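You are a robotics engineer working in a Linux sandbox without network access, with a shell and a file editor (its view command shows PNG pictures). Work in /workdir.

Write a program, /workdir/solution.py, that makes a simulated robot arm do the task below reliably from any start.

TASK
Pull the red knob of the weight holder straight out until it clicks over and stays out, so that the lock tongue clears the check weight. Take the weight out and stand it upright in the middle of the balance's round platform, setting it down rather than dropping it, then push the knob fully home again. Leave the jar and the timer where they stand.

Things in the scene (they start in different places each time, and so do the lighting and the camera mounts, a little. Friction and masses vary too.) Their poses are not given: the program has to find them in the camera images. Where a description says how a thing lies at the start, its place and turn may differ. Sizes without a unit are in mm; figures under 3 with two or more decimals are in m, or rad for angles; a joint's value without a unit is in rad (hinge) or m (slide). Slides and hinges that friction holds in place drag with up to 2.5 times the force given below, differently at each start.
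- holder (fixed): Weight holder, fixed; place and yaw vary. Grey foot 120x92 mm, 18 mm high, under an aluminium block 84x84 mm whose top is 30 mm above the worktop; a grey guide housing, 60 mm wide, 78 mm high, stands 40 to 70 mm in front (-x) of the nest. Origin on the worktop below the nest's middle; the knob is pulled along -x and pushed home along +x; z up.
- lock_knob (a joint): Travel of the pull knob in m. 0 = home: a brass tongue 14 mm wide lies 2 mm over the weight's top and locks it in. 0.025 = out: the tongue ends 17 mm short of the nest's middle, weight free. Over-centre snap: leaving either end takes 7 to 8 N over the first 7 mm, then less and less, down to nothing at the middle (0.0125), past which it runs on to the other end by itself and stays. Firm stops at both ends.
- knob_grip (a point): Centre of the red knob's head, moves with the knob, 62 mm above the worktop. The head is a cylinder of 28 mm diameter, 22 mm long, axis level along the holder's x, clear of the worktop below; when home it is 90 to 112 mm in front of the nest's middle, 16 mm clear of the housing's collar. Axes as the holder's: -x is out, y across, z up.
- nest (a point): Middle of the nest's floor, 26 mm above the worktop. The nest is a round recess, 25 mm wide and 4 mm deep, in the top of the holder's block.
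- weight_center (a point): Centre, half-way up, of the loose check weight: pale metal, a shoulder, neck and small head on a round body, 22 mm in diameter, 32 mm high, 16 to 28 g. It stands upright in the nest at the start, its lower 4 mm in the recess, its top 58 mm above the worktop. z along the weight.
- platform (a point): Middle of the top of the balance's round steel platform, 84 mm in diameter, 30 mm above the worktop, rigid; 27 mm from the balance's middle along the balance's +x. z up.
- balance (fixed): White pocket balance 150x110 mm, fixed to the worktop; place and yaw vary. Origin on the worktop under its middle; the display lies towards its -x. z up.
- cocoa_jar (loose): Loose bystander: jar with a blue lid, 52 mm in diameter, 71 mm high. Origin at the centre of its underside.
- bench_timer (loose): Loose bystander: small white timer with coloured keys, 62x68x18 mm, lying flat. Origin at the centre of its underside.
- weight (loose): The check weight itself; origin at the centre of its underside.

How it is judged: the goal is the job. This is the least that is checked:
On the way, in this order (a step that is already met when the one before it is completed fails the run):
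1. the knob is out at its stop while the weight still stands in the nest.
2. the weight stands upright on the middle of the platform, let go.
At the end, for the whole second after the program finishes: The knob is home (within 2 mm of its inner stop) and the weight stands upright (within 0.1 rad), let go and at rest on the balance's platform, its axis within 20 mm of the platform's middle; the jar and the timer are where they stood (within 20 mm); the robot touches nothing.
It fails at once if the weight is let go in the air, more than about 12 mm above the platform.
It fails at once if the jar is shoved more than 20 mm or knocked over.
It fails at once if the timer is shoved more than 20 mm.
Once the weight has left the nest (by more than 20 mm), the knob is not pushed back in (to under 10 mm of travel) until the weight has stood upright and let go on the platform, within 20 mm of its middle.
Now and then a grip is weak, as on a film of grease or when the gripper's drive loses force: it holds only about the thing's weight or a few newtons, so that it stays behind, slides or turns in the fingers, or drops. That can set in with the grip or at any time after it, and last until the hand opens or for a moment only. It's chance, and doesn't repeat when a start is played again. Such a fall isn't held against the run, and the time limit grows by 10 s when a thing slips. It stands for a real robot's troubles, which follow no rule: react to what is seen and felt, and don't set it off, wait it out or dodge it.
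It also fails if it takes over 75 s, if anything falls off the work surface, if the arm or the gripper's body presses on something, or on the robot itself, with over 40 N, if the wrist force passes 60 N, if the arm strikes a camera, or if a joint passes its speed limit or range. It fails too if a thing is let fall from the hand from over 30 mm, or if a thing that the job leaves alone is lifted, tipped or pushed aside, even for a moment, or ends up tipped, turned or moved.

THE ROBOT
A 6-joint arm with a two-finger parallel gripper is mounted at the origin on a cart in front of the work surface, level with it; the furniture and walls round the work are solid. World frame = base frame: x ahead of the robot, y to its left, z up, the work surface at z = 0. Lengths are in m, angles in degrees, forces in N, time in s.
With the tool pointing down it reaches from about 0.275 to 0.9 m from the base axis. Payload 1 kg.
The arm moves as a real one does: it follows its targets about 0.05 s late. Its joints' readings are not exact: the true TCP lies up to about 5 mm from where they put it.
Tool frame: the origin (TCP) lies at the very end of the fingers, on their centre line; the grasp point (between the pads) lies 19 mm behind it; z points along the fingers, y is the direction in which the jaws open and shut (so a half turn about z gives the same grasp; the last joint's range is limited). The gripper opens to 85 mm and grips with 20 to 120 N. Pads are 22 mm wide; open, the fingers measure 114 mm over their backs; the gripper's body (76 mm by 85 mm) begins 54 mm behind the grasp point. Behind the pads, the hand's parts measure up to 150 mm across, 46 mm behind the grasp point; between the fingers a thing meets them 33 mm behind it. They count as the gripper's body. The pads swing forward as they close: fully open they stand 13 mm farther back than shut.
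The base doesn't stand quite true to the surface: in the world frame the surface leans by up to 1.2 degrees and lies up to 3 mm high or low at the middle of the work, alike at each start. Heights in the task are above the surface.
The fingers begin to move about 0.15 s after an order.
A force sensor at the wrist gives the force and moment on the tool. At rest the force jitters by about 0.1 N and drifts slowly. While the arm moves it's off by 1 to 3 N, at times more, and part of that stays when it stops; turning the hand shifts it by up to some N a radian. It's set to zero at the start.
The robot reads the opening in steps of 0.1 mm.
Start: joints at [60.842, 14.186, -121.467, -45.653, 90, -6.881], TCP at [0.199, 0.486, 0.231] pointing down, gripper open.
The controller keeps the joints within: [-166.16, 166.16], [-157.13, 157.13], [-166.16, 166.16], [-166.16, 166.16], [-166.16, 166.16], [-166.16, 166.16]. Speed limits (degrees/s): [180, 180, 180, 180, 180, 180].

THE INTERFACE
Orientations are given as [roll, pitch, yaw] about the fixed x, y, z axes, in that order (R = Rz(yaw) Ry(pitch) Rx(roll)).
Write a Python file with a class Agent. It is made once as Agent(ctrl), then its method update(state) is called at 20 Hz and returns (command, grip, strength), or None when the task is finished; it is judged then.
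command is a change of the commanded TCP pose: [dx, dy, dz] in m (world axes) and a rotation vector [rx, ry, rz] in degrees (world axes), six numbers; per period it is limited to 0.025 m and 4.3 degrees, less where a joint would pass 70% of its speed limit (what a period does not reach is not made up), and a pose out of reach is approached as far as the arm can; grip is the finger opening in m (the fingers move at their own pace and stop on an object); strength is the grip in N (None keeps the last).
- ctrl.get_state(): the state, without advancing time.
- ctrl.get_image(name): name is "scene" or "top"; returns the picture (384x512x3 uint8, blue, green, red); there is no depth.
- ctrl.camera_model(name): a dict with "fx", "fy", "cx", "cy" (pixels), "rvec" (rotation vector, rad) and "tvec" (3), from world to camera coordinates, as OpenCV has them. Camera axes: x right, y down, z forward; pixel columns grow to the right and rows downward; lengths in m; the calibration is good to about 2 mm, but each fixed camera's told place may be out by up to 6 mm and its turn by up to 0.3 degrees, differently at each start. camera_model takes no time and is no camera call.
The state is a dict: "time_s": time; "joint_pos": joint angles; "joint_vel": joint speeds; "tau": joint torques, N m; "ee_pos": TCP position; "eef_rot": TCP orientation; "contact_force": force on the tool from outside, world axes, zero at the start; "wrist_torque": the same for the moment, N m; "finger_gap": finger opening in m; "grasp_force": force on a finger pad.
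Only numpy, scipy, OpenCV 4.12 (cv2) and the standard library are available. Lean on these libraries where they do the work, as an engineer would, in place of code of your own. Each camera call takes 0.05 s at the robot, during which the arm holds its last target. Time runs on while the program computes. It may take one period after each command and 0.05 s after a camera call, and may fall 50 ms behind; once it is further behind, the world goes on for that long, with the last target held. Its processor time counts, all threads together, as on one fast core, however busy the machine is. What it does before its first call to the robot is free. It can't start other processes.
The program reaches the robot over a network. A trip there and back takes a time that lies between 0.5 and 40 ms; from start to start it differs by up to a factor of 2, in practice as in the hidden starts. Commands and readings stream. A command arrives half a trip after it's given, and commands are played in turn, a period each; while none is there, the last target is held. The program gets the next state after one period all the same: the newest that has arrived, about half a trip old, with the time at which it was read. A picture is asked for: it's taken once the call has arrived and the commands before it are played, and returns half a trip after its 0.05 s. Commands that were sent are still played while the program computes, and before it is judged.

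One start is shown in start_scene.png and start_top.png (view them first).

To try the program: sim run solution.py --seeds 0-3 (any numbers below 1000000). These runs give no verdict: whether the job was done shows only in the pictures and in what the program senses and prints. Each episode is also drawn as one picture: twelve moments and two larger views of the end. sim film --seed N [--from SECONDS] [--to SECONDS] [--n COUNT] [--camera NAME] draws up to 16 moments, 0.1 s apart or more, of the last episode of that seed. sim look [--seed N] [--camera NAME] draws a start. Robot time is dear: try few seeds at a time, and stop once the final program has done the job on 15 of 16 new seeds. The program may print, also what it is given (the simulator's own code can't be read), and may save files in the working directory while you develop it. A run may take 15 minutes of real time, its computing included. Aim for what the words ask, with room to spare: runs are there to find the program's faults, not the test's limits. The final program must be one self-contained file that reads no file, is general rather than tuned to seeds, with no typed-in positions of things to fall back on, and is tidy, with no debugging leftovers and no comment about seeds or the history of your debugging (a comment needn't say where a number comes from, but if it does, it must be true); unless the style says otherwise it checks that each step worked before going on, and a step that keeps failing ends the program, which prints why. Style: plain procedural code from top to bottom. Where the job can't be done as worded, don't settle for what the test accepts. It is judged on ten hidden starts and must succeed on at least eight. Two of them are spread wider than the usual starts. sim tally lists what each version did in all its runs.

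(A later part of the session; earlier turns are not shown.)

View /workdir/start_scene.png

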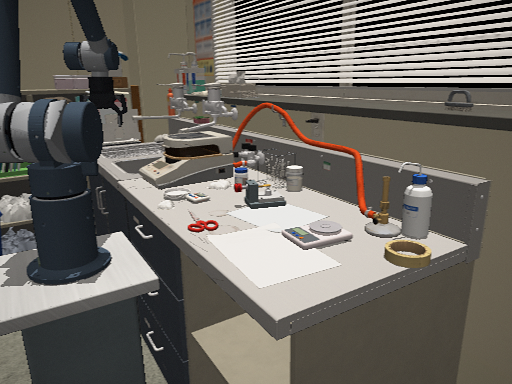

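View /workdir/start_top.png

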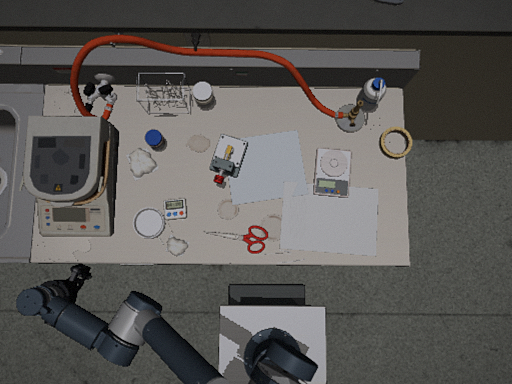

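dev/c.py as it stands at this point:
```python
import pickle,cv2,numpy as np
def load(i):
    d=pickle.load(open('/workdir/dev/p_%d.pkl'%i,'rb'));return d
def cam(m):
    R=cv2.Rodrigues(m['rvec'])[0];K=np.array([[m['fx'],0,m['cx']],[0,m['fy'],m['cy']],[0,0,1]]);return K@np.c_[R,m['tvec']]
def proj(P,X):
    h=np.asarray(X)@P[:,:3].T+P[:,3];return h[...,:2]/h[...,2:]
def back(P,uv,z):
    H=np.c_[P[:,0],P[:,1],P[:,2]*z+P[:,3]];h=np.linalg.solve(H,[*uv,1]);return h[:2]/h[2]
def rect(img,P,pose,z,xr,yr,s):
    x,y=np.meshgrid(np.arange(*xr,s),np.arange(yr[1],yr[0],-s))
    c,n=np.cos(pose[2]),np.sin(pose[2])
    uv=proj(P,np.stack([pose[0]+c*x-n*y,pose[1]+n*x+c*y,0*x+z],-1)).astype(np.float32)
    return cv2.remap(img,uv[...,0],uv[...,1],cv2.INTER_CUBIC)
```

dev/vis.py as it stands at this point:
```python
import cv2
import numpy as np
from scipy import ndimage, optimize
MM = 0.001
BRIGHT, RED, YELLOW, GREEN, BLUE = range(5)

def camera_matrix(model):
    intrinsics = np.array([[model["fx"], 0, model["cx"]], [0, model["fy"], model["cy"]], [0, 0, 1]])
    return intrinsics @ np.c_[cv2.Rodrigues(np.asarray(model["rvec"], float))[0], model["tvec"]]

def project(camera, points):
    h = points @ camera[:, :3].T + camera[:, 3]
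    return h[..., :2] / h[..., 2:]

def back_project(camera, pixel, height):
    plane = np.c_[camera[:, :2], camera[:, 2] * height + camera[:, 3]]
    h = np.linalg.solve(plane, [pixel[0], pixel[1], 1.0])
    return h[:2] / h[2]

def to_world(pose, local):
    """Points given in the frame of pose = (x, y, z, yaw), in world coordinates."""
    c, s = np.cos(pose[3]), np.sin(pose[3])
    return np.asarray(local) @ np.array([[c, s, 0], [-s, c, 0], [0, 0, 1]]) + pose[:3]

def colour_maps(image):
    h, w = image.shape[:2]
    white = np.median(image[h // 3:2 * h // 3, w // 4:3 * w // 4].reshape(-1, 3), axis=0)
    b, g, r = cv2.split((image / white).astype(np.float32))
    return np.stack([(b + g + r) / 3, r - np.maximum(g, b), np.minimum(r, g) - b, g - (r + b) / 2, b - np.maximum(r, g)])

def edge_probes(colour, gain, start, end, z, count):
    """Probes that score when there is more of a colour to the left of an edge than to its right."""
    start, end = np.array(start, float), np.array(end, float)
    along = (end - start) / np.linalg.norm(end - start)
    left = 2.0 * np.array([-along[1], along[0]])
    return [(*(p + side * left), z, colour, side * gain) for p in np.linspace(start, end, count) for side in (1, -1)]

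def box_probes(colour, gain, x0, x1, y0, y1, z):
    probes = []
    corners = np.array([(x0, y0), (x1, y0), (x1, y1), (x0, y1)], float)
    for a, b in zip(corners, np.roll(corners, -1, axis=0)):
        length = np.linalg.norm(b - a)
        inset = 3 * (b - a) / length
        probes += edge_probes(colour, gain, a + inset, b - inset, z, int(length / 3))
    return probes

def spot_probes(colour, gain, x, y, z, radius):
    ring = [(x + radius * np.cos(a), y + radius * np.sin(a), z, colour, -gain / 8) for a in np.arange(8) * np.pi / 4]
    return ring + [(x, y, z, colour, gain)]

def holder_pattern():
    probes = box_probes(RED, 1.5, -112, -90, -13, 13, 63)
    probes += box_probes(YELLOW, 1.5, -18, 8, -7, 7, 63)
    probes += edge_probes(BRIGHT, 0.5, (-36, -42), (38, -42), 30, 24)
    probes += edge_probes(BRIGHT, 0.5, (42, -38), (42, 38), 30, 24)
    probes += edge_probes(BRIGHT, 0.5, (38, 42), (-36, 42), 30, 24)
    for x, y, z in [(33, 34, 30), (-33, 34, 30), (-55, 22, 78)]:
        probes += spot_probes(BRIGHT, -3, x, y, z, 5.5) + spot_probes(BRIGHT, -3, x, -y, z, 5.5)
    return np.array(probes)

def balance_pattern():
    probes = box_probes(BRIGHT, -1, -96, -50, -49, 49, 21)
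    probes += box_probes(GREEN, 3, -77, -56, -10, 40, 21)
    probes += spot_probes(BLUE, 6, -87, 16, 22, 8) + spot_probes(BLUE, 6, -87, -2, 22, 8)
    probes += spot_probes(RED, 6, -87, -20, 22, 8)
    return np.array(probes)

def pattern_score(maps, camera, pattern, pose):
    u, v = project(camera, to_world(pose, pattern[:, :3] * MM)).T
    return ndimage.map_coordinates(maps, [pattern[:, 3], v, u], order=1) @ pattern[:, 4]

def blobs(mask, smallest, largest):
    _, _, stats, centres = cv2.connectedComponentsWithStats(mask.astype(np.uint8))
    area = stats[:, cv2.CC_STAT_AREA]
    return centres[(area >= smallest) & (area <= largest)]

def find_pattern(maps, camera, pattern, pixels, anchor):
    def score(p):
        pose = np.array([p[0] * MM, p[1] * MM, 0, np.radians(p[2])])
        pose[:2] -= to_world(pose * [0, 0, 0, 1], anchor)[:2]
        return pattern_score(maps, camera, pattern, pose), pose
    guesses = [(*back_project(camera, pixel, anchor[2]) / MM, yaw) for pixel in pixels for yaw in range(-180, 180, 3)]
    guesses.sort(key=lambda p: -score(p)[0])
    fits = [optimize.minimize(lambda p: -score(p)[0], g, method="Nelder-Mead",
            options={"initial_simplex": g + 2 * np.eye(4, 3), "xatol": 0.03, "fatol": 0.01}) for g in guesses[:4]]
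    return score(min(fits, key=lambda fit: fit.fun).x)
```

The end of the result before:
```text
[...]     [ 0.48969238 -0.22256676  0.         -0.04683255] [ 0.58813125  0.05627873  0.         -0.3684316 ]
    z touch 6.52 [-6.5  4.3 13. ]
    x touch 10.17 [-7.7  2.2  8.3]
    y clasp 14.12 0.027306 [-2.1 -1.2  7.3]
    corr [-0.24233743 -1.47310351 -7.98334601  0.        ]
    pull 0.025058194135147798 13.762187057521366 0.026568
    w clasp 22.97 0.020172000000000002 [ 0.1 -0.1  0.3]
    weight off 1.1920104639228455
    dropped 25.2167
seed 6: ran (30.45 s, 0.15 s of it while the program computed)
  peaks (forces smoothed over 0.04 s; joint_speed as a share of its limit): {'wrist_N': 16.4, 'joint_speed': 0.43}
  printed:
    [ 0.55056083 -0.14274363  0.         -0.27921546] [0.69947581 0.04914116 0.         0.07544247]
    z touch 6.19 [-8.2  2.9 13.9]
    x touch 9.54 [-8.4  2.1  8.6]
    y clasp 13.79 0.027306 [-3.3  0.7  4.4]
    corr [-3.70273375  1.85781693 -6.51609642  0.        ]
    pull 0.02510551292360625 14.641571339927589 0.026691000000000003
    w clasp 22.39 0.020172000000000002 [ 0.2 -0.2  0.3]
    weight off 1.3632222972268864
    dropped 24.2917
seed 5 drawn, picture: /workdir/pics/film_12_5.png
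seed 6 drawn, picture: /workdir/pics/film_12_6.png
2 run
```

```bash
cd /workdir; cat > dev/v.py <<'E'
import sys;sys.path.insert(0,'dev')
from c import *
rows=[]
for f in sys.argv[1:]:
    d=pickle.load(open(f,'rb'))
    for n in ('top','scene'):
        P=cam(d['cam'][n]);u,v=proj(P,(d['h'][:3]+d['g'][:3])/2).astype(int)
        a,b,c=[d['im'][t][n][v-40:v+40,u-60:u+60] for t in('placed','ref','later')]
        rows.append(cv2.resize(np.hstack([a,c,np.clip(128+3*(c.astype(int)-b),0,255).astype(np.uint8)]),None,fx=5,fy=5,interpolation=cv2.INTER_CUBIC))
cv2.imwrite('dev/z.png',np.vstack(rows))
cv2.imwrite('dev/z2.png',np.vstack([np.hstack([d['im']['later'][n] for n in ('top','scene')]+[np.clip(128+4*(d['im']['later'][n].astype(int)-d['im']['ref'][n]),0,255).astype(np.uint8) for n in ('top','scene')]) for d in [pickle.load(open(f,'rb')) for f in sys.argv[1:]]]))
E
python3 dev/v.py dev/d_*.pkl
```

View /workdir/dev/z.png

View /workdir/dev/z2.png

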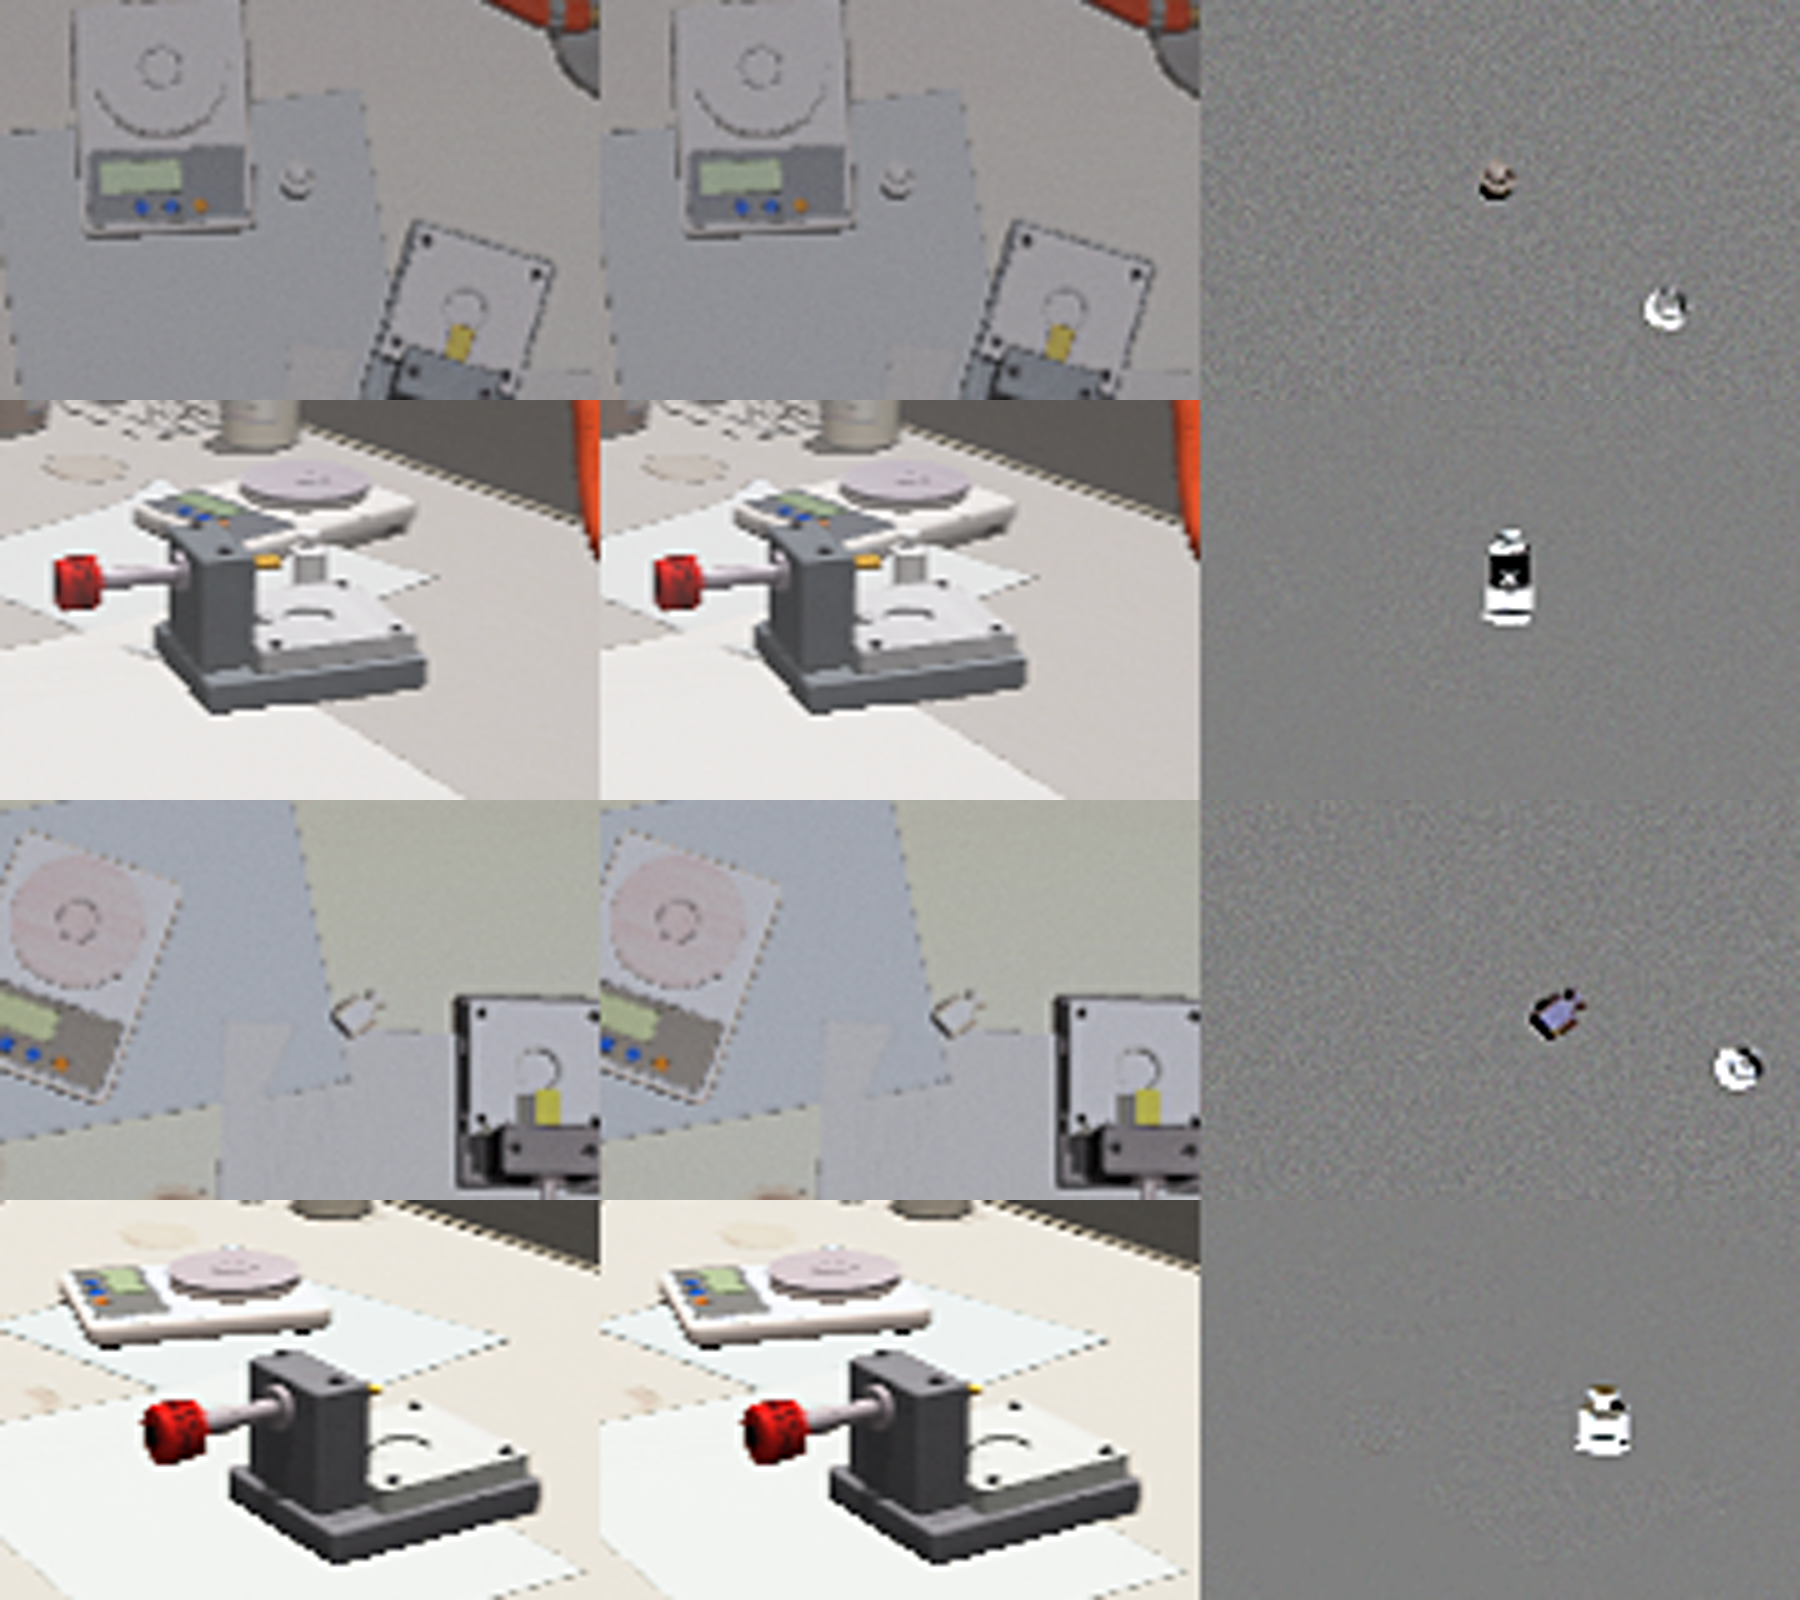

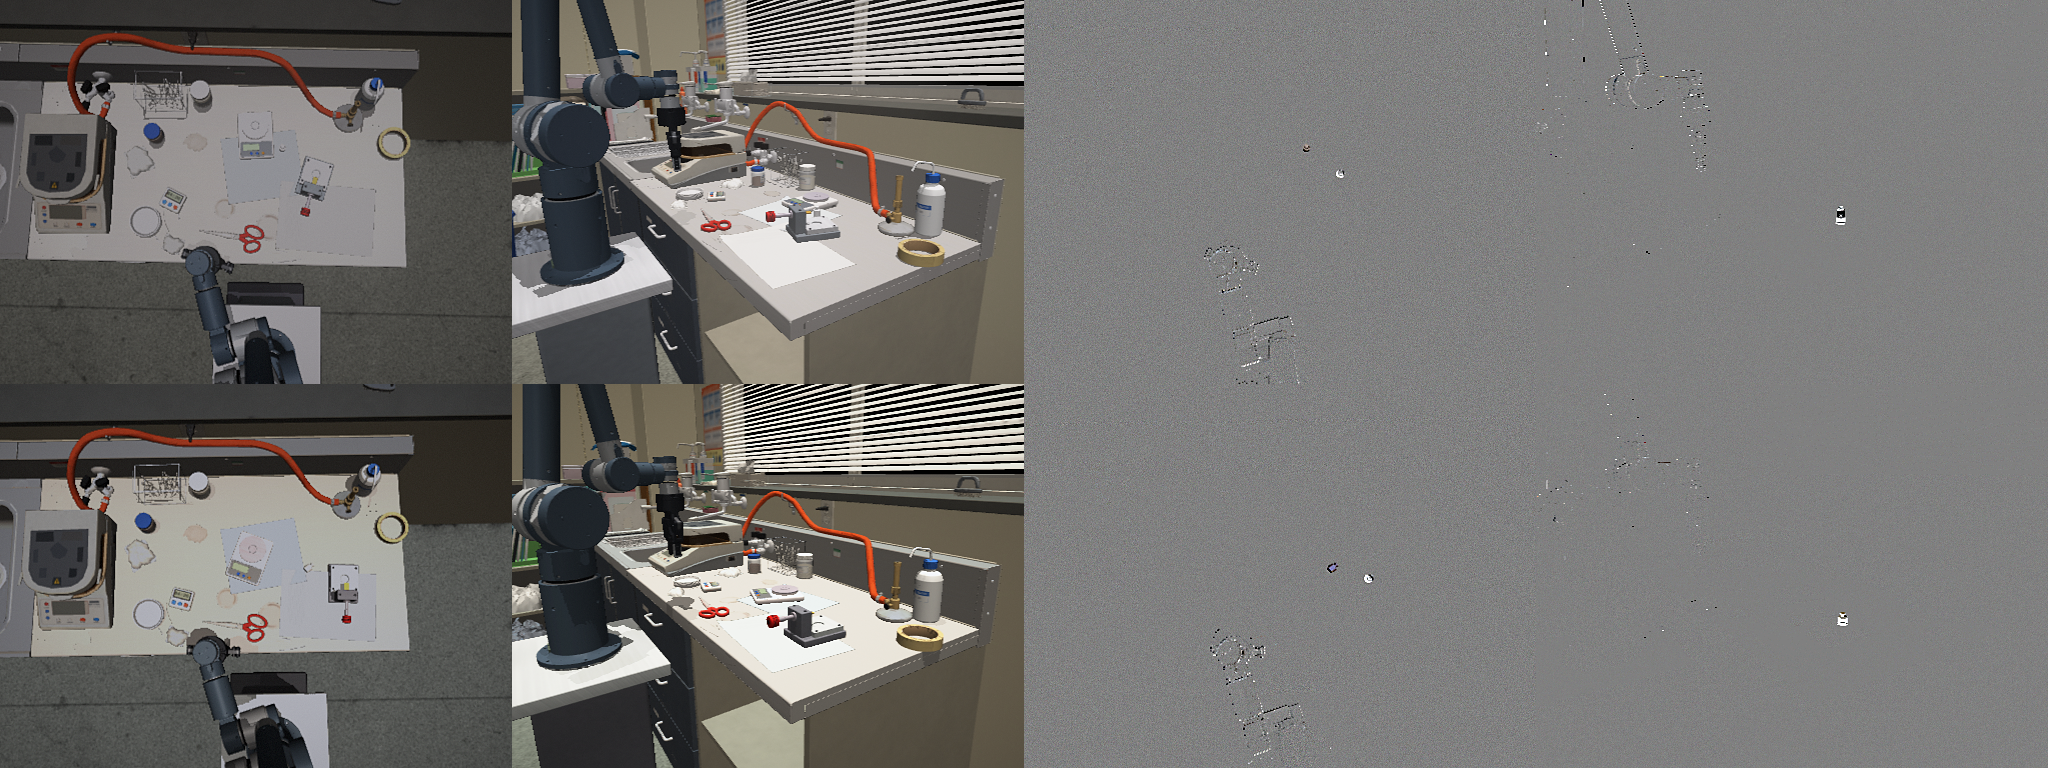

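```bash
cd /workdir; cat > solution.py <<'E'
"""Unlock the weight holder, stand the check weight on the balance, lock the holder again.

The top camera gives the poses of the holder and the balance. Touching the holder then
removes the offset between the camera and the arm. The knob and the weight are checked
in the pictures after each step; a weight that has slipped is found and picked up again.

The steps are generators that yield one command per period; job() lists them in order.
Lengths are in m and angles in rad, except for the shapes of things, which are in mm.
A pose is (x, y, z, yaw).
"""
from types import SimpleNamespace

import cv2
import numpy as np
from scipy import ndimage, optimize
from scipy.spatial.transform import Rotation

MM = 0.001
PERIOD = 0.05
UP = np.array([0.0, 0.0, 1.0])
STILL = np.zeros(3)

# The holder in its own frame, the balance in a frame under the platform's middle (mm).
KNOB_HOME, KNOB_OUT, KNOB_Z = -101, -126, 62
KNOB_LENGTH, KNOB_DIAMETER = 22, 28
HOUSING_X, HOUSING_TOP = -55, 78
NEST_FLOOR, BLOCK_TOP, PLATFORM_TOP = 26, 30, 30
WEIGHT_DIAMETER, WEIGHT_LENGTH = 22, 32
# Boxes standing on the worktop: x from, x to, y from, y to, top.
HOLDER_BOXES = [(-74, 46, -46, 46, 18), (-42, 42, -42, 42, BLOCK_TOP), (-70, -40, -30, 30, HOUSING_TOP),
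                (-40, -17, -7, 7, 66), (-137, -70, -14, 14, 76)]
BALANCE_BOXES = [(-102, 48, -55, 55, 21), (-42, 42, -17, 17, PLATFORM_TOP),
                 (-32, 32, -32, 32, PLATFORM_TOP), (-17, 17, -42, 42, PLATFORM_TOP)]
# The weight's body, neck and head as (height, radius) rings.
WEIGHT_PARTS = [[(0, 11), (20, 11), (23, 5)], [(23, 4), (27, 4)], [(27, 6.5), (32, 6)]]

PAD_WIDTH = 22                              # mm
PROBE_GAP = 0.012                           # finger opening for feeling and pushing
RELEASE_GAP = 0.046                         # finger opening round the weight and for pictures
TRAVEL_Z = 0.125                            # the empty hand clears the holder and the jar
VIEWPOINT = np.array([0.28, 0.12, 0.14])    # the arm hides nothing from the cameras here
PICK_TILT = np.radians(40)                  # the hand's lean for a weight lying on its side
BUMP_FORCE = 30.0
TRIES = 4

BRIGHT, RED, YELLOW, GREEN, BLUE = range(5)
ZOOM = 3                                    # silhouettes are matched on enlarged pictures


class Mishap(Exception):
    """A step did not work."""


# ---------------------------------------------------------------- geometry

def heading(yaw):
    return np.array([np.cos(yaw), np.sin(yaw), 0.0])


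def yaw_matrix(yaw):
    return np.array([heading(yaw), heading(yaw + np.pi / 2), UP])


def to_world(pose, points_mm):
    return np.asarray(points_mm) * MM @ yaw_matrix(pose[3]) + pose[:3]


def to_local(pose, points):
    return (points - pose[:3]) @ yaw_matrix(pose[3]).T / MM


def hand_rotation(yaw, tilt):
    """The hand points down, and leans by tilt towards heading(yaw)."""
    return Rotation.from_euler("xyz", [np.pi, tilt, yaw])


def box_corners(pose, box):
    return to_world(pose, [(x, y, z) for x in box[0:2] for y in box[2:4] for z in (0, box[4])])


def box_distance(pose, box, points):
    local = to_local(pose, points)
    nearest = np.clip(local, [box[0], box[2], -np.inf], [box[1], box[3], box[4]])
    return np.linalg.norm(local - nearest, axis=-1) * MM


def clearance(boxes, points, floor=-1.0):
    """The least distance from the points to the boxes that are higher than floor."""
    return min(box_distance(pose, box, points).min() for pose, box in boxes if box[4] * MM > floor + MM)


def floor_under(boxes, point):
    foot = point * [1, 1, 0]
    return max([0.0] + [box[4] * MM for pose, box in boxes if box_distance(pose, box, foot) == 0])


def hand_points(gap):
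    """Points on the fingers, the knuckles and the gripper's body, in the tool frame."""
    side = gap / MM / 2
    sections = [(0, 11, side, side + 10), (12, 11, side, side + 12), (25, 11, side, side + 14),
                (38, 14, side, side + 20), (52, 20, 0, side + 30), (65, 30, 0, 75),
                (90, 38, 0, 70), (130, 40, 0, 45), (180, 45, 0, 45)]
    return MM * np.array([(x, sign * y, -back) for back, half, inner, outer in sections
                          for x in np.linspace(-half, half, 4) for y in np.linspace(inner, outer, 4)
                          for sign in (1, -1)])


# ---------------------------------------------------------------- finding the holder and the balance

def camera_matrix(model):
    intrinsics = np.array([[model["fx"], 0, model["cx"]], [0, model["fy"], model["cy"]], [0, 0, 1]])
    return intrinsics @ np.c_[Rotation.from_rotvec(np.array(model["rvec"])).as_matrix(), model["tvec"]]


def project(camera, points):
    h = points @ camera[:, :3].T + camera[:, 3]
    return h[..., :2] / h[..., 2:]


def back_project(camera, pixel, height):
    plane = np.c_[camera[:, :2], camera[:, 2] * height + camera[:, 3]]
    h = np.linalg.solve(plane, [pixel[0], pixel[1], 1.0])
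    return np.r_[h[:2] / h[2], height]


def take_picture(ctrl, name, frames):
    return np.mean([ctrl.get_image(name) for _ in range(frames)], axis=0, dtype=np.float32)


def colour_maps(image):
    """Brightness and four colour contrasts, relative to the grey of the worktop."""
    h, w = image.shape[:2]
    grey = np.median(image[h // 3:2 * h // 3, w // 4:3 * w // 4].reshape(-1, 3), axis=0)
    b, g, r = cv2.split(image / grey)
    return np.stack([(b + g + r) / 3, r - np.maximum(g, b), np.minimum(r, g) - b,
                     g - (r + b) / 2, b - np.maximum(r, g)])


def blob_centres(mask, smallest, largest):
    _, _, stats, centres = cv2.connectedComponentsWithStats(mask.astype(np.uint8))
    area = stats[:, cv2.CC_STAT_AREA]
    return centres[(area >= smallest) & (area <= largest)]


# A pattern is a list of probes (x, y, z, colour, gain); its score is the sum of gain * colour.

def edge_probes(colour, gain, start, end, z):
    """Scores when there is more of the colour to the left of the edge than to its right."""
    span = np.subtract(end, start)
    length = np.linalg.norm(span)
    left = 2 * np.array([-span[1], span[0]]) / length
    return [(*(start + span * s / length + side * left), z, colour, side * gain)
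            for s in np.linspace(3, length - 3, int(length / 3)) for side in (1, -1)]


def box_probes(colour, gain, x0, x1, y0, y1, z):
    corners = [(x0, y0), (x1, y0), (x1, y1), (x0, y1), (x0, y0)]
    return [probe for a, b in zip(corners, corners[1:]) for probe in edge_probes(colour, gain, a, b, z)]


def spot_probes(colour, gain, x, y, z, radius):
    ring = [(x + radius * np.cos(a), y + radius * np.sin(a), z, colour, -gain / 8)
            for a in np.arange(8) * np.pi / 4]
    return ring + [(x, y, z, colour, gain)]


def knob_pattern(x):
    return box_probes(RED, 1.5, x - 11, x + 11, -13, 13, 63)


def holder_pattern():
    """The knob, the tongue, three edges of the block and the six screws."""
    probes = knob_pattern(KNOB_HOME) + box_probes(YELLOW, 1.5, -18, 8, -7, 7, 63)
    for start, end in [((-39, -42), (41, -42)), ((41, -41), (41, 41)), ((41, 42), (-39, 42))]:
        probes += edge_probes(BRIGHT, 0.5, start, end, BLOCK_TOP)
    for x, y, z in [(33, 34, BLOCK_TOP), (-33, 34, BLOCK_TOP), (HOUSING_X, 22, HOUSING_TOP)]:
        probes += spot_probes(BRIGHT, -3, x, y, z, 5.5) + spot_probes(BRIGHT, -3, x, -y, z, 5.5)
    return probes


def balance_pattern():
    """The dark panel, the display and the three keys."""
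    return (box_probes(BRIGHT, -1, -95, -49, -49, 49, 21) + box_probes(GREEN, 3, -76, -56, -10, 40, 21)
            + spot_probes(BLUE, 6, -86, 16, 22, 8) + spot_probes(BLUE, 6, -86, -2, 22, 8)
            + spot_probes(RED, 6, -86, -20, 22, 8))


def pattern_score(maps, camera, pattern, pose):
    pattern = np.asarray(pattern)
    u, v = project(camera, to_world(pose, pattern[:, :3])).T
    return ndimage.map_coordinates(maps, [pattern[:, 3], v, u], order=1) @ pattern[:, 4]


def find_pattern(name, maps, camera, pattern, pixels, anchor, least_score):
    """The best pose of a pattern whose point anchor shows at about one of the pixels."""
    pattern = np.array(pattern)

    def pose_of(p):
        return np.r_[to_world(np.array([p[0] * MM, p[1] * MM, 0, np.radians(p[2])]),
                              [-anchor[0], -anchor[1], 0]), np.radians(p[2])]

    def cost(p):
        return -pattern_score(maps, camera, pattern, pose_of(p))

    spots = [back_project(camera, pixel, anchor[2] * MM) / MM for pixel in pixels]
    guesses = sorted([(x, y, yaw) for x, y, _ in spots for yaw in range(-180, 180, 3)], key=cost)
    fits = [optimize.minimize(cost, guess, method="Nelder-Mead", options={
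        "initial_simplex": guess + 2 * np.eye(4, 3), "xatol": 0.03, "fatol": 0.01}) for guess in guesses[:5]]
    best = min(fits, key=lambda fit: fit.fun, default=None)
    if best is None or -best.fun < least_score:
        raise Mishap(f"the {name} is not to be seen")
    return pose_of(best.x)


def survey(ctrl):
    """Everything's place as the top camera has it; scene.offset takes that to the arm's frame."""
    camera = camera_matrix(ctrl.camera_model("top"))
    maps = colour_maps(take_picture(ctrl, "top", 3))
    keys = blob_centres(maps[BLUE] > 0.2, 2, 30)
    holder = find_pattern("holder", maps, camera, holder_pattern(),
                          blob_centres(maps[RED] > 0.15, 25, 200), (KNOB_HOME, 0, 64), 24)
    balance = find_pattern("balance", maps, camera, balance_pattern(), keys, (-86, -2, 22), 18)
    boxes = [(holder, box) for box in HOLDER_BOXES] + [(balance, box) for box in BALANCE_BOXES]

    # The jar is known by its blue lid, the timer by its blue keys.
    bystanders = []
    for pixels, half, top in [(blob_centres(maps[BLUE] > 0.2, 100, 500), 28, 71), (keys, 50, 18)]:
        for pixel in pixels:
            spot = back_project(camera, pixel, top * MM)
            if floor_under(boxes, spot) == 0:
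                bystanders.append((np.r_[spot[:2], 0, 0], (-half, half, -half, half, top)))
    return SimpleNamespace(holder=holder, balance=balance, boxes=boxes, obstacles=boxes + bystanders,
                           offset=np.zeros(3), cameras={"top": camera,
                                                        "scene": camera_matrix(ctrl.camera_model("scene"))})


def knob_seen_out(scene, pictures):
    maps = colour_maps(pictures["top"])
    out, home = [pattern_score(maps, scene.cameras["top"], knob_pattern(x), scene.holder)
                 for x in (KNOB_OUT, KNOB_HOME)]
    return out > home


# ---------------------------------------------------------------- finding the weight

def weight_at(point, floor, yaw=None):
    """The weight standing on floor, or lying there with its head towards yaw."""
    upright = yaw is None
    height = floor + (WEIGHT_LENGTH if upright else WEIGHT_DIAMETER) / 2 * MM
    return SimpleNamespace(middle=np.r_[point[:2], height], floor=floor, upright=upright, yaw=yaw)


def weight_solids(weight):
    axis, side = (UP, heading(0)) if weight.upright else (heading(weight.yaw), UP)
    angles = np.arange(16)[:, None] * np.pi / 8
    ring = np.cos(angles) * side + np.sin(angles) * np.cross(axis, side)
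    return [weight.middle + MM * np.vstack([(h - WEIGHT_LENGTH / 2) * axis + r * ring for h, r in part])
            for part in WEIGHT_PARTS]


def shadows(solids, floor, light):
    """light is how far a shadow is thrown in x and y per unit of height."""
    return [points + np.maximum(points[:, 2:] - floor, 0) * [light[0], light[1], -1] for points in solids]


def silhouette(camera, solids, shape, corner=(0, 0)):
    mask = np.zeros(shape, np.float32)
    for points in solids:
        pixels = np.round((project(camera, points) - corner) * 16).astype(np.int32)
        cv2.fillConvexPoly(mask, cv2.convexHull(pixels), 1, shift=4)
    return mask


def window(camera, point, half):
    """The corner, shape and slices of a square of enlarged pixels round a point."""
    u, v = corner = np.maximum(np.round(project(camera, point)).astype(int) - half, 0)
    return corner, (2 * half, 2 * half), np.s_[v:v + 2 * half, u:u + 2 * half]


def compare_view(scene, name, before, now):
    """Where a camera's picture has changed, and where it has darkened as in a shadow."""
    camera = scene.cameras[name]
    # Shift the camera's projection so that the knob falls on its picture.
    misses = (blob_centres(colour_maps(before)[RED] > 0.15, 25, 600)
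              - project(camera, to_world(scene.holder, (KNOB_OUT, 0, KNOB_Z))))
    du, dv = next((miss for miss in misses if name == "scene" and np.linalg.norm(miss) < 8), (0, 0))
    enlarge = np.array([[ZOOM, 0, ZOOM * (du + 0.5) - 0.5], [0, ZOOM, ZOOM * (dv + 0.5) - 0.5], [0, 0, 1]])

    difference = np.linalg.norm(now - before, axis=2)
    changed = np.clip(difference / max(np.median(difference), 2.0) / 1.5 - 1, 0, 1)
    dark = changed * np.clip((0.95 - ((now + 1) / (before + 1)).max(axis=2)) / 0.1, 0, 1)
    changed, dark = [cv2.resize(m.astype(np.float32), None, fx=ZOOM, fy=ZOOM) for m in (changed, dark)]
    return SimpleNamespace(camera=enlarge @ camera, changed=changed, dark=dark)


def estimate_light(top, nested):
    """The light's slant, from the shadow that the weight threw while it stood in the nest."""
    corner, shape, area = window(top.camera, nested.middle, 16 * ZOOM)
    solids = weight_solids(nested)

    def score(light):
        mask = silhouette(top.camera, solids + shadows(solids, BLOCK_TOP * MM, light), shape, corner)
        return np.sum(mask * (top.changed[area] - 0.55))

    slants = np.linspace(-0.9, 0.9, 13)
    return max([(x, y) for x in slants for y in slants], key=score)


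def match_weight(scene, view, weights, light):
    """For each of the weights, how well it explains a view and the pixel at which it does."""
    half, search = 15 * ZOOM, 5 * ZOOM
    middle, floor = weights[0].middle, weights[0].floor
    corner, shape, area = window(view.camera, middle, half + search)
    changed, dark = view.changed[area], view.dark[area]

    # Pixels say nothing where the weight stood before, or where a thing may hide it.
    eye = -np.linalg.solve(view.camera[:, :3], view.camera[:, 3])
    sight = middle + np.linspace(0.015, 0.25, 40)[:, None] * (eye - middle) / np.linalg.norm(eye - middle)
    in_front = [box_corners(pose, box) for pose, box in scene.boxes
                if box[4] * MM > floor + MM and box_distance(pose, box, sight).min() < 0.015]
    telling = (1 - view.nest[area]) * np.maximum(changed, 1 - silhouette(view.camera, in_front, shape, corner))
    for_body = telling * (1.8 * changed - 0.3 * dark - 0.8) + 0.2 * view.nest[area]
    for_shadow = telling * (1.2 * dark + 0.3 * changed - 0.5)

    matches = []
    for weight in weights:
        solids = weight_solids(weight)
        body, shadow = [silhouette(view.camera, s, (2 * half, 2 * half), corner + search)
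                        for s in (solids, shadows(solids, floor, light))]
        scores = (cv2.matchTemplate(for_body, body, cv2.TM_CCORR)
                  + cv2.matchTemplate(for_shadow, shadow * (1 - body), cv2.TM_CCORR))
        _, score, _, at = cv2.minMaxLoc(scores)
        matches.append((score / ZOOM ** 2, project(view.camera, weight.middle) + at - search))
    return matches


def find_weight(scene, before, now):
    """The weight's place and attitude, from pictures before and after it was taken from the nest."""
    nested = weight_at(scene.holder, NEST_FLOOR * MM)
    top, side = [compare_view(scene, name, before[name], now[name]) for name in ("top", "scene")]
    light = estimate_light(top, nested)
    solids = weight_solids(nested)
    for view in (top, side):
        mask = silhouette(view.camera, solids + shadows(solids, BLOCK_TOP * MM, light), view.changed.shape)
        view.nest = cv2.dilate(mask, np.ones((2 * ZOOM + 1, 2 * ZOOM + 1)))

    # The largest change in front of the arm and away from the nest; with none, it is still there.
    ahead = [np.array([(x, y, 0) for x in (VIEWPOINT[0] + 0.07, 0.9) for y in (-0.5, 0.5)])]
    fresh = top.changed * (1 - top.nest) * silhouette(top.camera, ahead, top.changed.shape)
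    _, share, _, pixel = cv2.minMaxLoc(cv2.blur(fresh, (9 * ZOOM, 9 * ZOOM)))
    if share < 0.22:
        return nested

    floor = floor_under(scene.boxes, back_project(top.camera, pixel, 0.035))
    floor = min(floor, BLOCK_TOP * MM)
    spot = back_project(top.camera, pixel, floor + 0.012)
    weights = [weight_at(spot, floor)] + [weight_at(spot, floor, yaw) for yaw in np.arange(36) * np.pi / 18]
    from_top, from_side = [match_weight(scene, view, weights, light) for view in (top, side)]
    scores = np.array([a[0] + b[0] for a, b in zip(from_top, from_side)])
    best = int(np.argmax(scores))
    spot = back_project(top.camera, from_top[best][1], weights[best].middle[2])
    return weight_at(spot, floor, weights[best].yaw)


# ---------------------------------------------------------------- moving and feeling

def read_state(arm, state):
    arm.position = np.array(state["ee_pos"])
    arm.force = np.array(state["contact_force"])
    arm.gap = state["finger_gap"]
    arm.pinch = state["grasp_force"]


def step(arm, shift=STILL, yaw=0.0, tilt=0.0):
    """One period. arm.aim, arm.yaw and arm.tilt follow the commanded pose."""
    turn = hand_rotation(arm.yaw + yaw, arm.tilt + tilt) * hand_rotation(arm.yaw, arm.tilt).inv()
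    arm.aim, arm.yaw, arm.tilt = arm.aim + shift, arm.yaw + yaw, arm.tilt + tilt
    read_state(arm, (yield np.r_[shift, turn.as_rotvec(degrees=True)], arm.grip, arm.strength))
    if arm.carrying and arm.gap < arm.grip + MM and arm.pinch < 3:
        arm.carrying = False
        raise Mishap("the weight slipped out of the fingers")


def wait(arm, seconds):
    for _ in range(round(seconds / PERIOD)):
        yield from step(arm)


def set_fingers(arm, gap):
    arm.grip = gap
    for _ in range(20):
        yield from step(arm)
        if abs(arm.gap - gap) < 2 * MM:
            return
    raise Mishap("the fingers are blocked")


def move(arm, goal, yaw=None, tilt=None, speed=0.45, acceleration=1.2):
    """A straight move with a smooth start and stop, given up if the hand bumps into something."""
    shift = goal - arm.aim
    d_yaw = 0.0 if yaw is None else yaw - arm.yaw
    d_tilt = 0.0 if tilt is None else tilt - arm.tilt
    length = np.linalg.norm(shift)
    seconds = np.pi / 2 * max(length / speed, np.sqrt(2 * length / acceleration),
                              np.hypot(d_yaw, d_tilt) / 1.3, 0.05)
    force = arm.force
    for share in np.diff(1 - np.cos(np.linspace(0, np.pi, int(seconds / PERIOD) + 2))) / 2:
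        yield from step(arm, shift * share, d_yaw * share, d_tilt * share)
        if np.linalg.norm(arm.force) > max(BUMP_FORCE, np.linalg.norm(force) + 10):
            yield from step(arm, np.clip(arm.position - arm.aim, -0.014, 0.014))
            raise Mishap("the hand bumped into something")


def rise(arm):
    yield from move(arm, np.r_[arm.aim[:2], max(arm.aim[2], TRAVEL_Z)])


def touch(arm, direction, reach, what):
    """Creep along direction until something resists, and return where that is."""
    yield from wait(arm, 0.25)
    free = arm.force
    stride = 0.014 * PERIOD
    for _ in range(int(reach / stride)):
        yield from step(arm, direction * stride)
        if (free - arm.force) @ direction > 3.5:
            yield from wait(arm, 0.15)
            if (free - arm.force) @ direction > 2.5:
                return arm.position
    raise Mishap(f"the {what} was not felt where it was seen")


def give_way(arm, free, stiff_direction):
    """A small step that relieves the force on the hand, except along stiff_direction."""
    load = arm.force - free
    return np.clip((load - stiff_direction * (load @ stiff_direction)) * [6e-5, 6e-5, 2e-5], -MM, MM)


def clasp(arm, size, what):
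    """Close the fingers gently on a thing of the given size, letting it centre the hand."""
    yield from wait(arm, 0.2)
    free = arm.force
    across = heading(arm.yaw + np.pi / 2)
    closed = size - 6 * MM
    for _ in range(80):
        sideways = abs((arm.force - free) @ across)
        if arm.grip <= closed and sideways < 2.5:
            break
        if sideways < 7:
            arm.grip = max(arm.grip - 2 * MM, closed)
        yield from step(arm, give_way(arm, free, heading(arm.yaw)) if arm.pinch > 1 else STILL)
    yield from wait(arm, 0.2)
    if not closed + 1.5 * MM < arm.gap < size + 4 * MM:
        raise Mishap(f"the fingers did not close on the {what}")
    return free


def look(ctrl, arm, scene):
    """Take the arm out of the way, to the same pose each time, and take pictures."""
    yield from rise(arm)
    arm.grip = RELEASE_GAP
    yield from move(arm, VIEWPOINT, scene.holder[3], 0.0)
    yield from wait(arm, 0.3)
    return {"scene": take_picture(ctrl, "scene", 2), "top": take_picture(ctrl, "top", 4)}


def recover(arm, mishap):
    """Report a mishap and leave the hand open and unloaded."""
    print(f"Setback: {mishap}.")
    if arm.carrying:
        arm.carrying = False
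        yield from move(arm, arm.aim + 5 * MM * UP)
        yield from touch(arm, -UP, 0.15, "ground under the weight")
    yield from wait(arm, 0.2)
    arm.grip = max(arm.grip, RELEASE_GAP)
    yield from wait(arm, 0.4)


# ---------------------------------------------------------------- the knob

def on_holder(scene, x, z):
    """A point (mm) in the holder's plane of symmetry, in the arm's frame."""
    return to_world(scene.holder, (x, 0, z)) + scene.offset


def feel_holder(arm, scene):
    """Correct scene.offset in height at the housing's top, and lengthwise at the knob's face."""
    inward = heading(scene.holder[3])
    arm.grip = PROBE_GAP
    yield from move(arm, on_holder(scene, HOUSING_X, 150), scene.holder[3])
    yield from move(arm, on_holder(scene, HOUSING_X, HOUSING_TOP + 14), acceleration=0.6)
    yield from wait(arm, 0.4)
    arm.aim = arm.position
    top = yield from touch(arm, -UP, 0.035, "holder")
    scene.offset += UP * (top - on_holder(scene, HOUSING_X, HOUSING_TOP))

    face = KNOB_HOME - (KNOB_LENGTH + PAD_WIDTH) / 2
    yield from move(arm, on_holder(scene, HOUSING_X, HOUSING_TOP + 14))
    yield from move(arm, on_holder(scene, face - 20, HOUSING_TOP + 14))
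    yield from move(arm, on_holder(scene, face - 20, KNOB_Z - 10))
    front = yield from touch(arm, inward, 0.042, "knob")
    scene.offset += inward * ((front - on_holder(scene, face, KNOB_Z)) @ inward)
    yield from move(arm, on_holder(scene, face - 5, KNOB_Z - 10))


def pull_knob(arm, scene):
    """Grip the knob, which also corrects scene.offset sideways, and pull it out."""
    inward, across = heading(scene.holder[3]), heading(scene.holder[3] + np.pi / 2)
    grasp = on_holder(scene, KNOB_HOME, KNOB_Z - 12)
    yield from set_fingers(arm, 0.064)
    if arm.aim[2] > grasp[2] + 0.02:
        yield from move(arm, np.r_[grasp[:2], TRAVEL_Z], scene.holder[3])
    yield from move(arm, grasp, acceleration=0.6)
    free = yield from clasp(arm, KNOB_DIAMETER * MM, "knob")
    scene.offset += across * ((arm.position - grasp) @ across)

    arm.strength = 40
    start = arm.position
    for _ in range(32):
        if (start - arm.position) @ inward > (KNOB_HOME - KNOB_OUT - 1.5) * MM or arm.force @ inward > BUMP_FORCE:
            break
        yield from step(arm, -1.4 * MM * inward + give_way(arm, free, inward))
    yield from wait(arm, 0.15)
    yield from move(arm, arm.position)
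    arm.strength = 20
    yield from set_fingers(arm, 0.052)


def push_knob(arm, scene):
    """Push the knob with the fingers' sides until its stop is felt, where it was at the start."""
    inward = heading(scene.holder[3])
    reach = (KNOB_LENGTH + PAD_WIDTH) / 2
    arm.grip = PROBE_GAP
    yield from move(arm, on_holder(scene, KNOB_OUT - reach - 10, TRAVEL_Z / MM), scene.holder[3])
    yield from move(arm, on_holder(scene, KNOB_OUT - reach - 10, KNOB_Z - 10), acceleration=0.6)
    yield from move(arm, on_holder(scene, KNOB_HOME - reach - 3, KNOB_Z - 10), speed=0.04)
    stop = yield from touch(arm, inward, 0.012, "knob's stop")
    short = (on_holder(scene, KNOB_HOME - reach, KNOB_Z) - stop) @ inward
    yield from move(arm, on_holder(scene, KNOB_HOME - reach - 14, KNOB_Z - 10))
    if short > 1.5 * MM:
        raise Mishap(f"the knob stopped {short / MM:.1f} mm short of home")


# ---------------------------------------------------------------- the weight

def reachable_yaw(yaw, tilt, point):
    """Of the two ways to write a hand attitude, the one nearer the middle of the last joint's range."""
    half_turns = round((yaw - np.arctan2(point[1], point[0])) / np.pi)
    return yaw - half_turns * np.pi, tilt * (-1) ** half_turns


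def wrist_has_room(point, yaw):
    """Whether the hand can lean towards yaw: about sideways to the arm, over the open worktop."""
    wrist = point[:2] + 0.18 * heading(yaw)[:2]
    radial = np.cos(yaw - np.arctan2(point[1], point[0]))
    return abs(radial) < 0.75 and abs(wrist[1]) < 0.3 and 0.38 < np.linalg.norm(wrist) < 0.76


def plan_grasp(scene, weight):
    """The first grasp with room for the hand, or else the one with the most room.

    A lying weight is taken with the hand leaning over its head, so that a quarter turn
    stands it up. With no room for that it is taken from above, to be laid on the platform.
    """
    floor = max(weight.floor, BLOCK_TOP * MM) if weight.floor == NEST_FLOOR * MM else weight.floor
    if weight.upright:
        turns = np.radians(sorted(range(-90, 90, 15), key=abs))
        options = [(scene.holder[3] + turn, 0.0, WEIGHT_DIAMETER, 0) for turn in turns]
    else:
        options = [(weight.yaw, 0.0, WEIGHT_DIAMETER, -4), (weight.yaw + np.pi / 2, 0.0, WEIGHT_LENGTH, 0)]
        if wrist_has_room(weight.middle, weight.yaw):
            options.insert(0, (weight.yaw, PICK_TILT, WEIGHT_DIAMETER, -2))
    grasps = []
    for yaw, tilt, size, along in options:
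        for play in (24, 14):
            gap = (size + play) * MM
            point = np.r_[weight.middle[:2], floor + (4 + PAD_WIDTH / 2 * np.sin(tilt)) * MM]
            point += along * MM * heading(yaw)
            room = clearance(scene.obstacles, point + hand_rotation(yaw, tilt).apply(hand_points(gap)), floor)
            grasps.append(SimpleNamespace(point=point, yaw=yaw, tilt=tilt, size=size * MM, gap=gap, room=room))
    grasp = max(grasps, key=lambda g: min(g.room, 4 * MM))
    if grasp.room == 0:
        raise Mishap("there is no room for the fingers round the weight")
    return grasp


def pick_weight(arm, scene, weight, grasp):
    point = grasp.point + scene.offset
    arm.grip = grasp.gap
    yield from move(arm, np.r_[point[:2], TRAVEL_Z], *reachable_yaw(grasp.yaw, grasp.tilt, point))
    if weight.floor == NEST_FLOOR * MM:
        yield from move(arm, point + 0.032 * UP)
        yield from move(arm, point, acceleration=0.2)
    else:
        # Away from the holder the floor's height is less sure, so feel for it.
        yield from move(arm, point + 0.026 * UP, acceleration=0.6)
        yield from move(arm, point + 0.006 * UP, speed=0.04)
        bottom = yield from touch(arm, -UP, 0.028, "ground round the weight")
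        if bottom[2] > point[2] + 0.008:
            raise Mishap("the fingers came down on something")
        pad_swing = 0.013 * ((grasp.gap / 0.085) ** 2 - (grasp.size / 0.085) ** 2)
        yield from move(arm, np.r_[point[:2], bottom[2] + pad_swing * np.cos(grasp.tilt) + 2 * MM])
    yield from clasp(arm, grasp.size, "weight")
    arm.carrying = True


def plan_route(scene, start, goal, attitudes):
    """Waypoints from above start to above goal, low where the hand can get past the holder."""
    beside = to_world(scene.holder, (10, np.copysign(95, to_local(scene.holder, goal)[1]), 0))
    hand = np.vstack([hand_rotation(*attitude).apply(hand_points(WEIGHT_DIAMETER * MM)) for attitude in attitudes])
    low = goal[2] + (0.0 if len(attitudes) == 1 else 0.02)
    for corners in ([start, goal], [start, beside, goal]):
        route = [np.r_[corner[:2], low] for corner in corners]
        track = np.vstack([np.linspace(a, b, 20) for a, b in zip(route, route[1:])])
        if clearance(scene.obstacles, track[:, None] + hand, PLATFORM_TOP * MM) > 4 * MM:
            return route
    return [np.r_[start[:2], TRAVEL_Z], np.r_[goal[:2], TRAVEL_Z]]


def place_weight(arm, scene, weight, grasp):
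    """Carry the weight to the platform, lower it until it is felt to rest there, and let go."""
    goal = to_world(scene.balance, (0, 0, PLATFORM_TOP + 28))
    towards_middle = -np.copysign(np.pi / 2, goal[1])
    yaw, tilt = arm.yaw, arm.tilt
    if grasp.tilt:
        # The quarter turn takes the hand through the vertical, to lean the other way.
        tilt -= np.copysign(np.pi / 2, tilt)
        yaw = towards_middle * np.sign(tilt)
        goal += 0.006 * UP
    elif not weight.upright:
        # Lay it with its head to the side from which the hand can lean over it.
        yaw, _ = reachable_yaw(yaw + towards_middle - weight.yaw, 0.0, goal)
    turning = (yaw, tilt) != (arm.yaw, arm.tilt)
    attitudes = np.linspace((arm.yaw, arm.tilt), (yaw, tilt), 7 if turning else 1)
    first, *rest = plan_route(scene, grasp.point, goal, attitudes)

    yield from move(arm, np.r_[arm.aim[:2], first[2] + scene.offset[2]], acceleration=0.6)
    for waypoint in rest:
        yield from move(arm, waypoint + scene.offset, yaw, tilt, speed=0.3)
    yield from move(arm, goal + scene.offset, acceleration=0.6)
    yield from touch(arm, -UP, 0.045, "platform")
    arm.carrying = False
    yield from step(arm, 0.7 * MM * UP)
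    yield from set_fingers(arm, grasp.size + 0.024)


def stands_on_platform(scene, weight):
    return weight.upright and np.linalg.norm(weight.middle[:2] - scene.balance[:2]) < 0.012


# ---------------------------------------------------------------- the job

def job(ctrl):
    state = ctrl.get_state()
    arm = SimpleNamespace(aim=np.array(state["ee_pos"]), yaw=np.radians(state["eef_rot"][2]), tilt=0.0,
                          grip=state["finger_gap"], strength=20, carrying=False)
    read_state(arm, state)

    # Find the holder and the balance.
    for attempt in range(1, TRIES + 1):
        try:
            scene = survey(ctrl)
            break
        except Mishap:
            if attempt == TRIES:
                raise
    yield from feel_holder(arm, scene)

    # Pull the knob until it is seen to stay out.
    for _ in range(TRIES):
        try:
            yield from pull_knob(arm, scene)
        except Mishap as mishap:
            yield from recover(arm, mishap)
        unlocked = yield from look(ctrl, arm, scene)
        if knob_seen_out(scene, unlocked):
            break
        print("Setback: the knob is still home.")
    else:
        raise Mishap("the knob does not come out")

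    # Move the weight, from wherever it is, until it is seen standing on the platform.
    weight = weight_at(scene.holder, NEST_FLOOR * MM)
    for _ in range(TRIES + 1):
        grasp = plan_grasp(scene, weight)
        try:
            yield from pick_weight(arm, scene, weight, grasp)
            yield from place_weight(arm, scene, weight, grasp)
        except Mishap as mishap:
            yield from recover(arm, mishap)
        weight = find_weight(scene, unlocked, (yield from look(ctrl, arm, scene)))
        if stands_on_platform(scene, weight):
            break
        print(f"The weight {'stands' if weight.upright else 'lies'} at {weight.middle.round(3)}.")
    else:
        raise Mishap("the weight could not be stood on the platform")

    # Push the knob until it is felt and seen to be home.
    for _ in range(TRIES):
        try:
            yield from push_knob(arm, scene)
        except Mishap as mishap:
            yield from recover(arm, mishap)
            yield from rise(arm)
            continue
        if not knob_seen_out(scene, (yield from look(ctrl, arm, scene))):
            break
    else:
        raise Mishap("the knob does not go home")
    miss = np.linalg.norm(weight.middle[:2] - scene.balance[:2])
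    print(f"Done: the weight stands {miss / MM:.0f} mm from the platform's middle and the knob is home.")


class Agent:
    def __init__(self, ctrl):
        self.job = job(ctrl)
        self.started = False

    def update(self, state):
        try:
            command = self.job.send(state if self.started else None)
        except StopIteration:
            return None
        except Mishap as mishap:
            print(f"Stopped: {mishap}.")
            return None
        self.started = True
        return command
E
cat > dev/o.py <<'E'
import sys,glob,time,pickle;sys.path.insert(0,'.')
import numpy as np,solution as S
mw=S.match_weight
def m2(*a):
    r=mw(*a);s=np.array([x[0] for x in r]);b=s[1:].argmax();print('   up %.1f lying %.1f yaw %d opp %.1f light'%(s[0],s[1+b],b*10,s[1+(b+18)%36]),np.round(a[3],2));return r
S.match_weight=m2
class C:
    def __init__(s,d):s.d=d
    def get_image(s,n):return s.d['im']['start'][n]
    def camera_model(s,n):return s.d['cam'][n]
for f in glob.glob('dev/d_*.pkl'):
    d=pickle.load(open(f,'rb'));sc=S.survey(C(d));F=lambda t:{k:v.astype(np.float32) for k,v in d['im'][t].items()}
    print(sc.holder,len(sc.obstacles),S.knob_seen_out(sc,F('start')),S.knob_seen_out(sc,F('ref')))
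    t=time.time();w=S.find_weight(sc,F('ref'),F('later'));print(w,time.time()-t);print(S.plan_grasp(sc,w))
    w=S.find_weight(sc,F('placed'),F('later'));print(w);g=S.plan_grasp(sc,w);print(g)
    t=time.time();print(S.plan_route(sc,g.point,S.to_world(sc.balance,(0,0,58)),[(g.yaw,0)]),time.time()-t)
E
python3 dev/o.py
```

```text
[ 0.55069816 -0.14278972  0.         -0.27976406] 15 False True
   up 25.5 lying 17.4 yaw 140 opp 16.7 light [-0.15  0.3 ]
   up 39.0 lying 35.7 yaw 60 opp 35.2 light [-0.15  0.3 ]
namespace(middle=array([ 0.63210339, -0.03867432,  0.016     ]), floor=0.0, upright=True, yaw=None) 3.2987220287323
namespace(point=array([ 0.63210339, -0.03867432,  0.004     ]), yaw=np.float64(-1.0651622204587772), tilt=0.0, size=0.022, gap=0.036000000000000004, room=np.float64(0.0047375696237276655))
namespace(middle=array([ 0.55069816, -0.14278972,  0.042     ]), floor=0.026000000000000002, upright=True, yaw=None)
namespace(point=array([ 0.55069816, -0.14278972,  0.034     ]), yaw=np.float64(-0.2797640570613289), tilt=0.0, size=0.022, gap=0.046, room=np.float64(0.017088007490635056))
[array([ 0.55069816, -0.14278972,  0.058     ]), array([0.69871142, 0.04862086, 0.058     ])] 0.0033299922943115234
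[ 0.48990254 -0.22260461  0.         -0.0472027 ] 15 False True
   up 50.7 lying 54.8 yaw 110 opp 52.8 light [-0.3  0.3]
   up 1.8 lying 7.3 yaw 110 opp 3.2 light [-0.3  0.3]
namespace(middle=array([ 0.53052639, -0.11360516,  0.011     ]), floor=0.0, upright=False, yaw=np.float64(1.9198621771937623)) 1.1427173614501953
namespace(point=array([ 0.53121043, -0.11548454,  0.01107066]), yaw=np.float64(1.9198621771937623), tilt=np.float64(0.6981317007977318), size=0.022, gap=0.046, room=np.float64(0.034475716429633305))
   up -12.7 lying -18.6 yaw 340 opp -20.5 light [-0. -0.]
   up -59.9 lying -47.7 yaw 40 opp -49.6 light [-0. -0.]
namespace(middle=array([ 0.89375525, -0.14986684,  0.011     ]), floor=0.0, upright=False, yaw=np.float64(0.6981317007977318))
namespace(point=array([ 0.89069107, -0.15243799,  0.004     ]), yaw=np.float64(0.6981317007977318), tilt=0.0, size=0.022, gap=0.046, room=np.float64(0.23599135535408428))
[array([ 0.89069107, -0.15243799,  0.058     ]), array([0.58731562, 0.05661315, 0.058     ])] 0.002504110336303711
```

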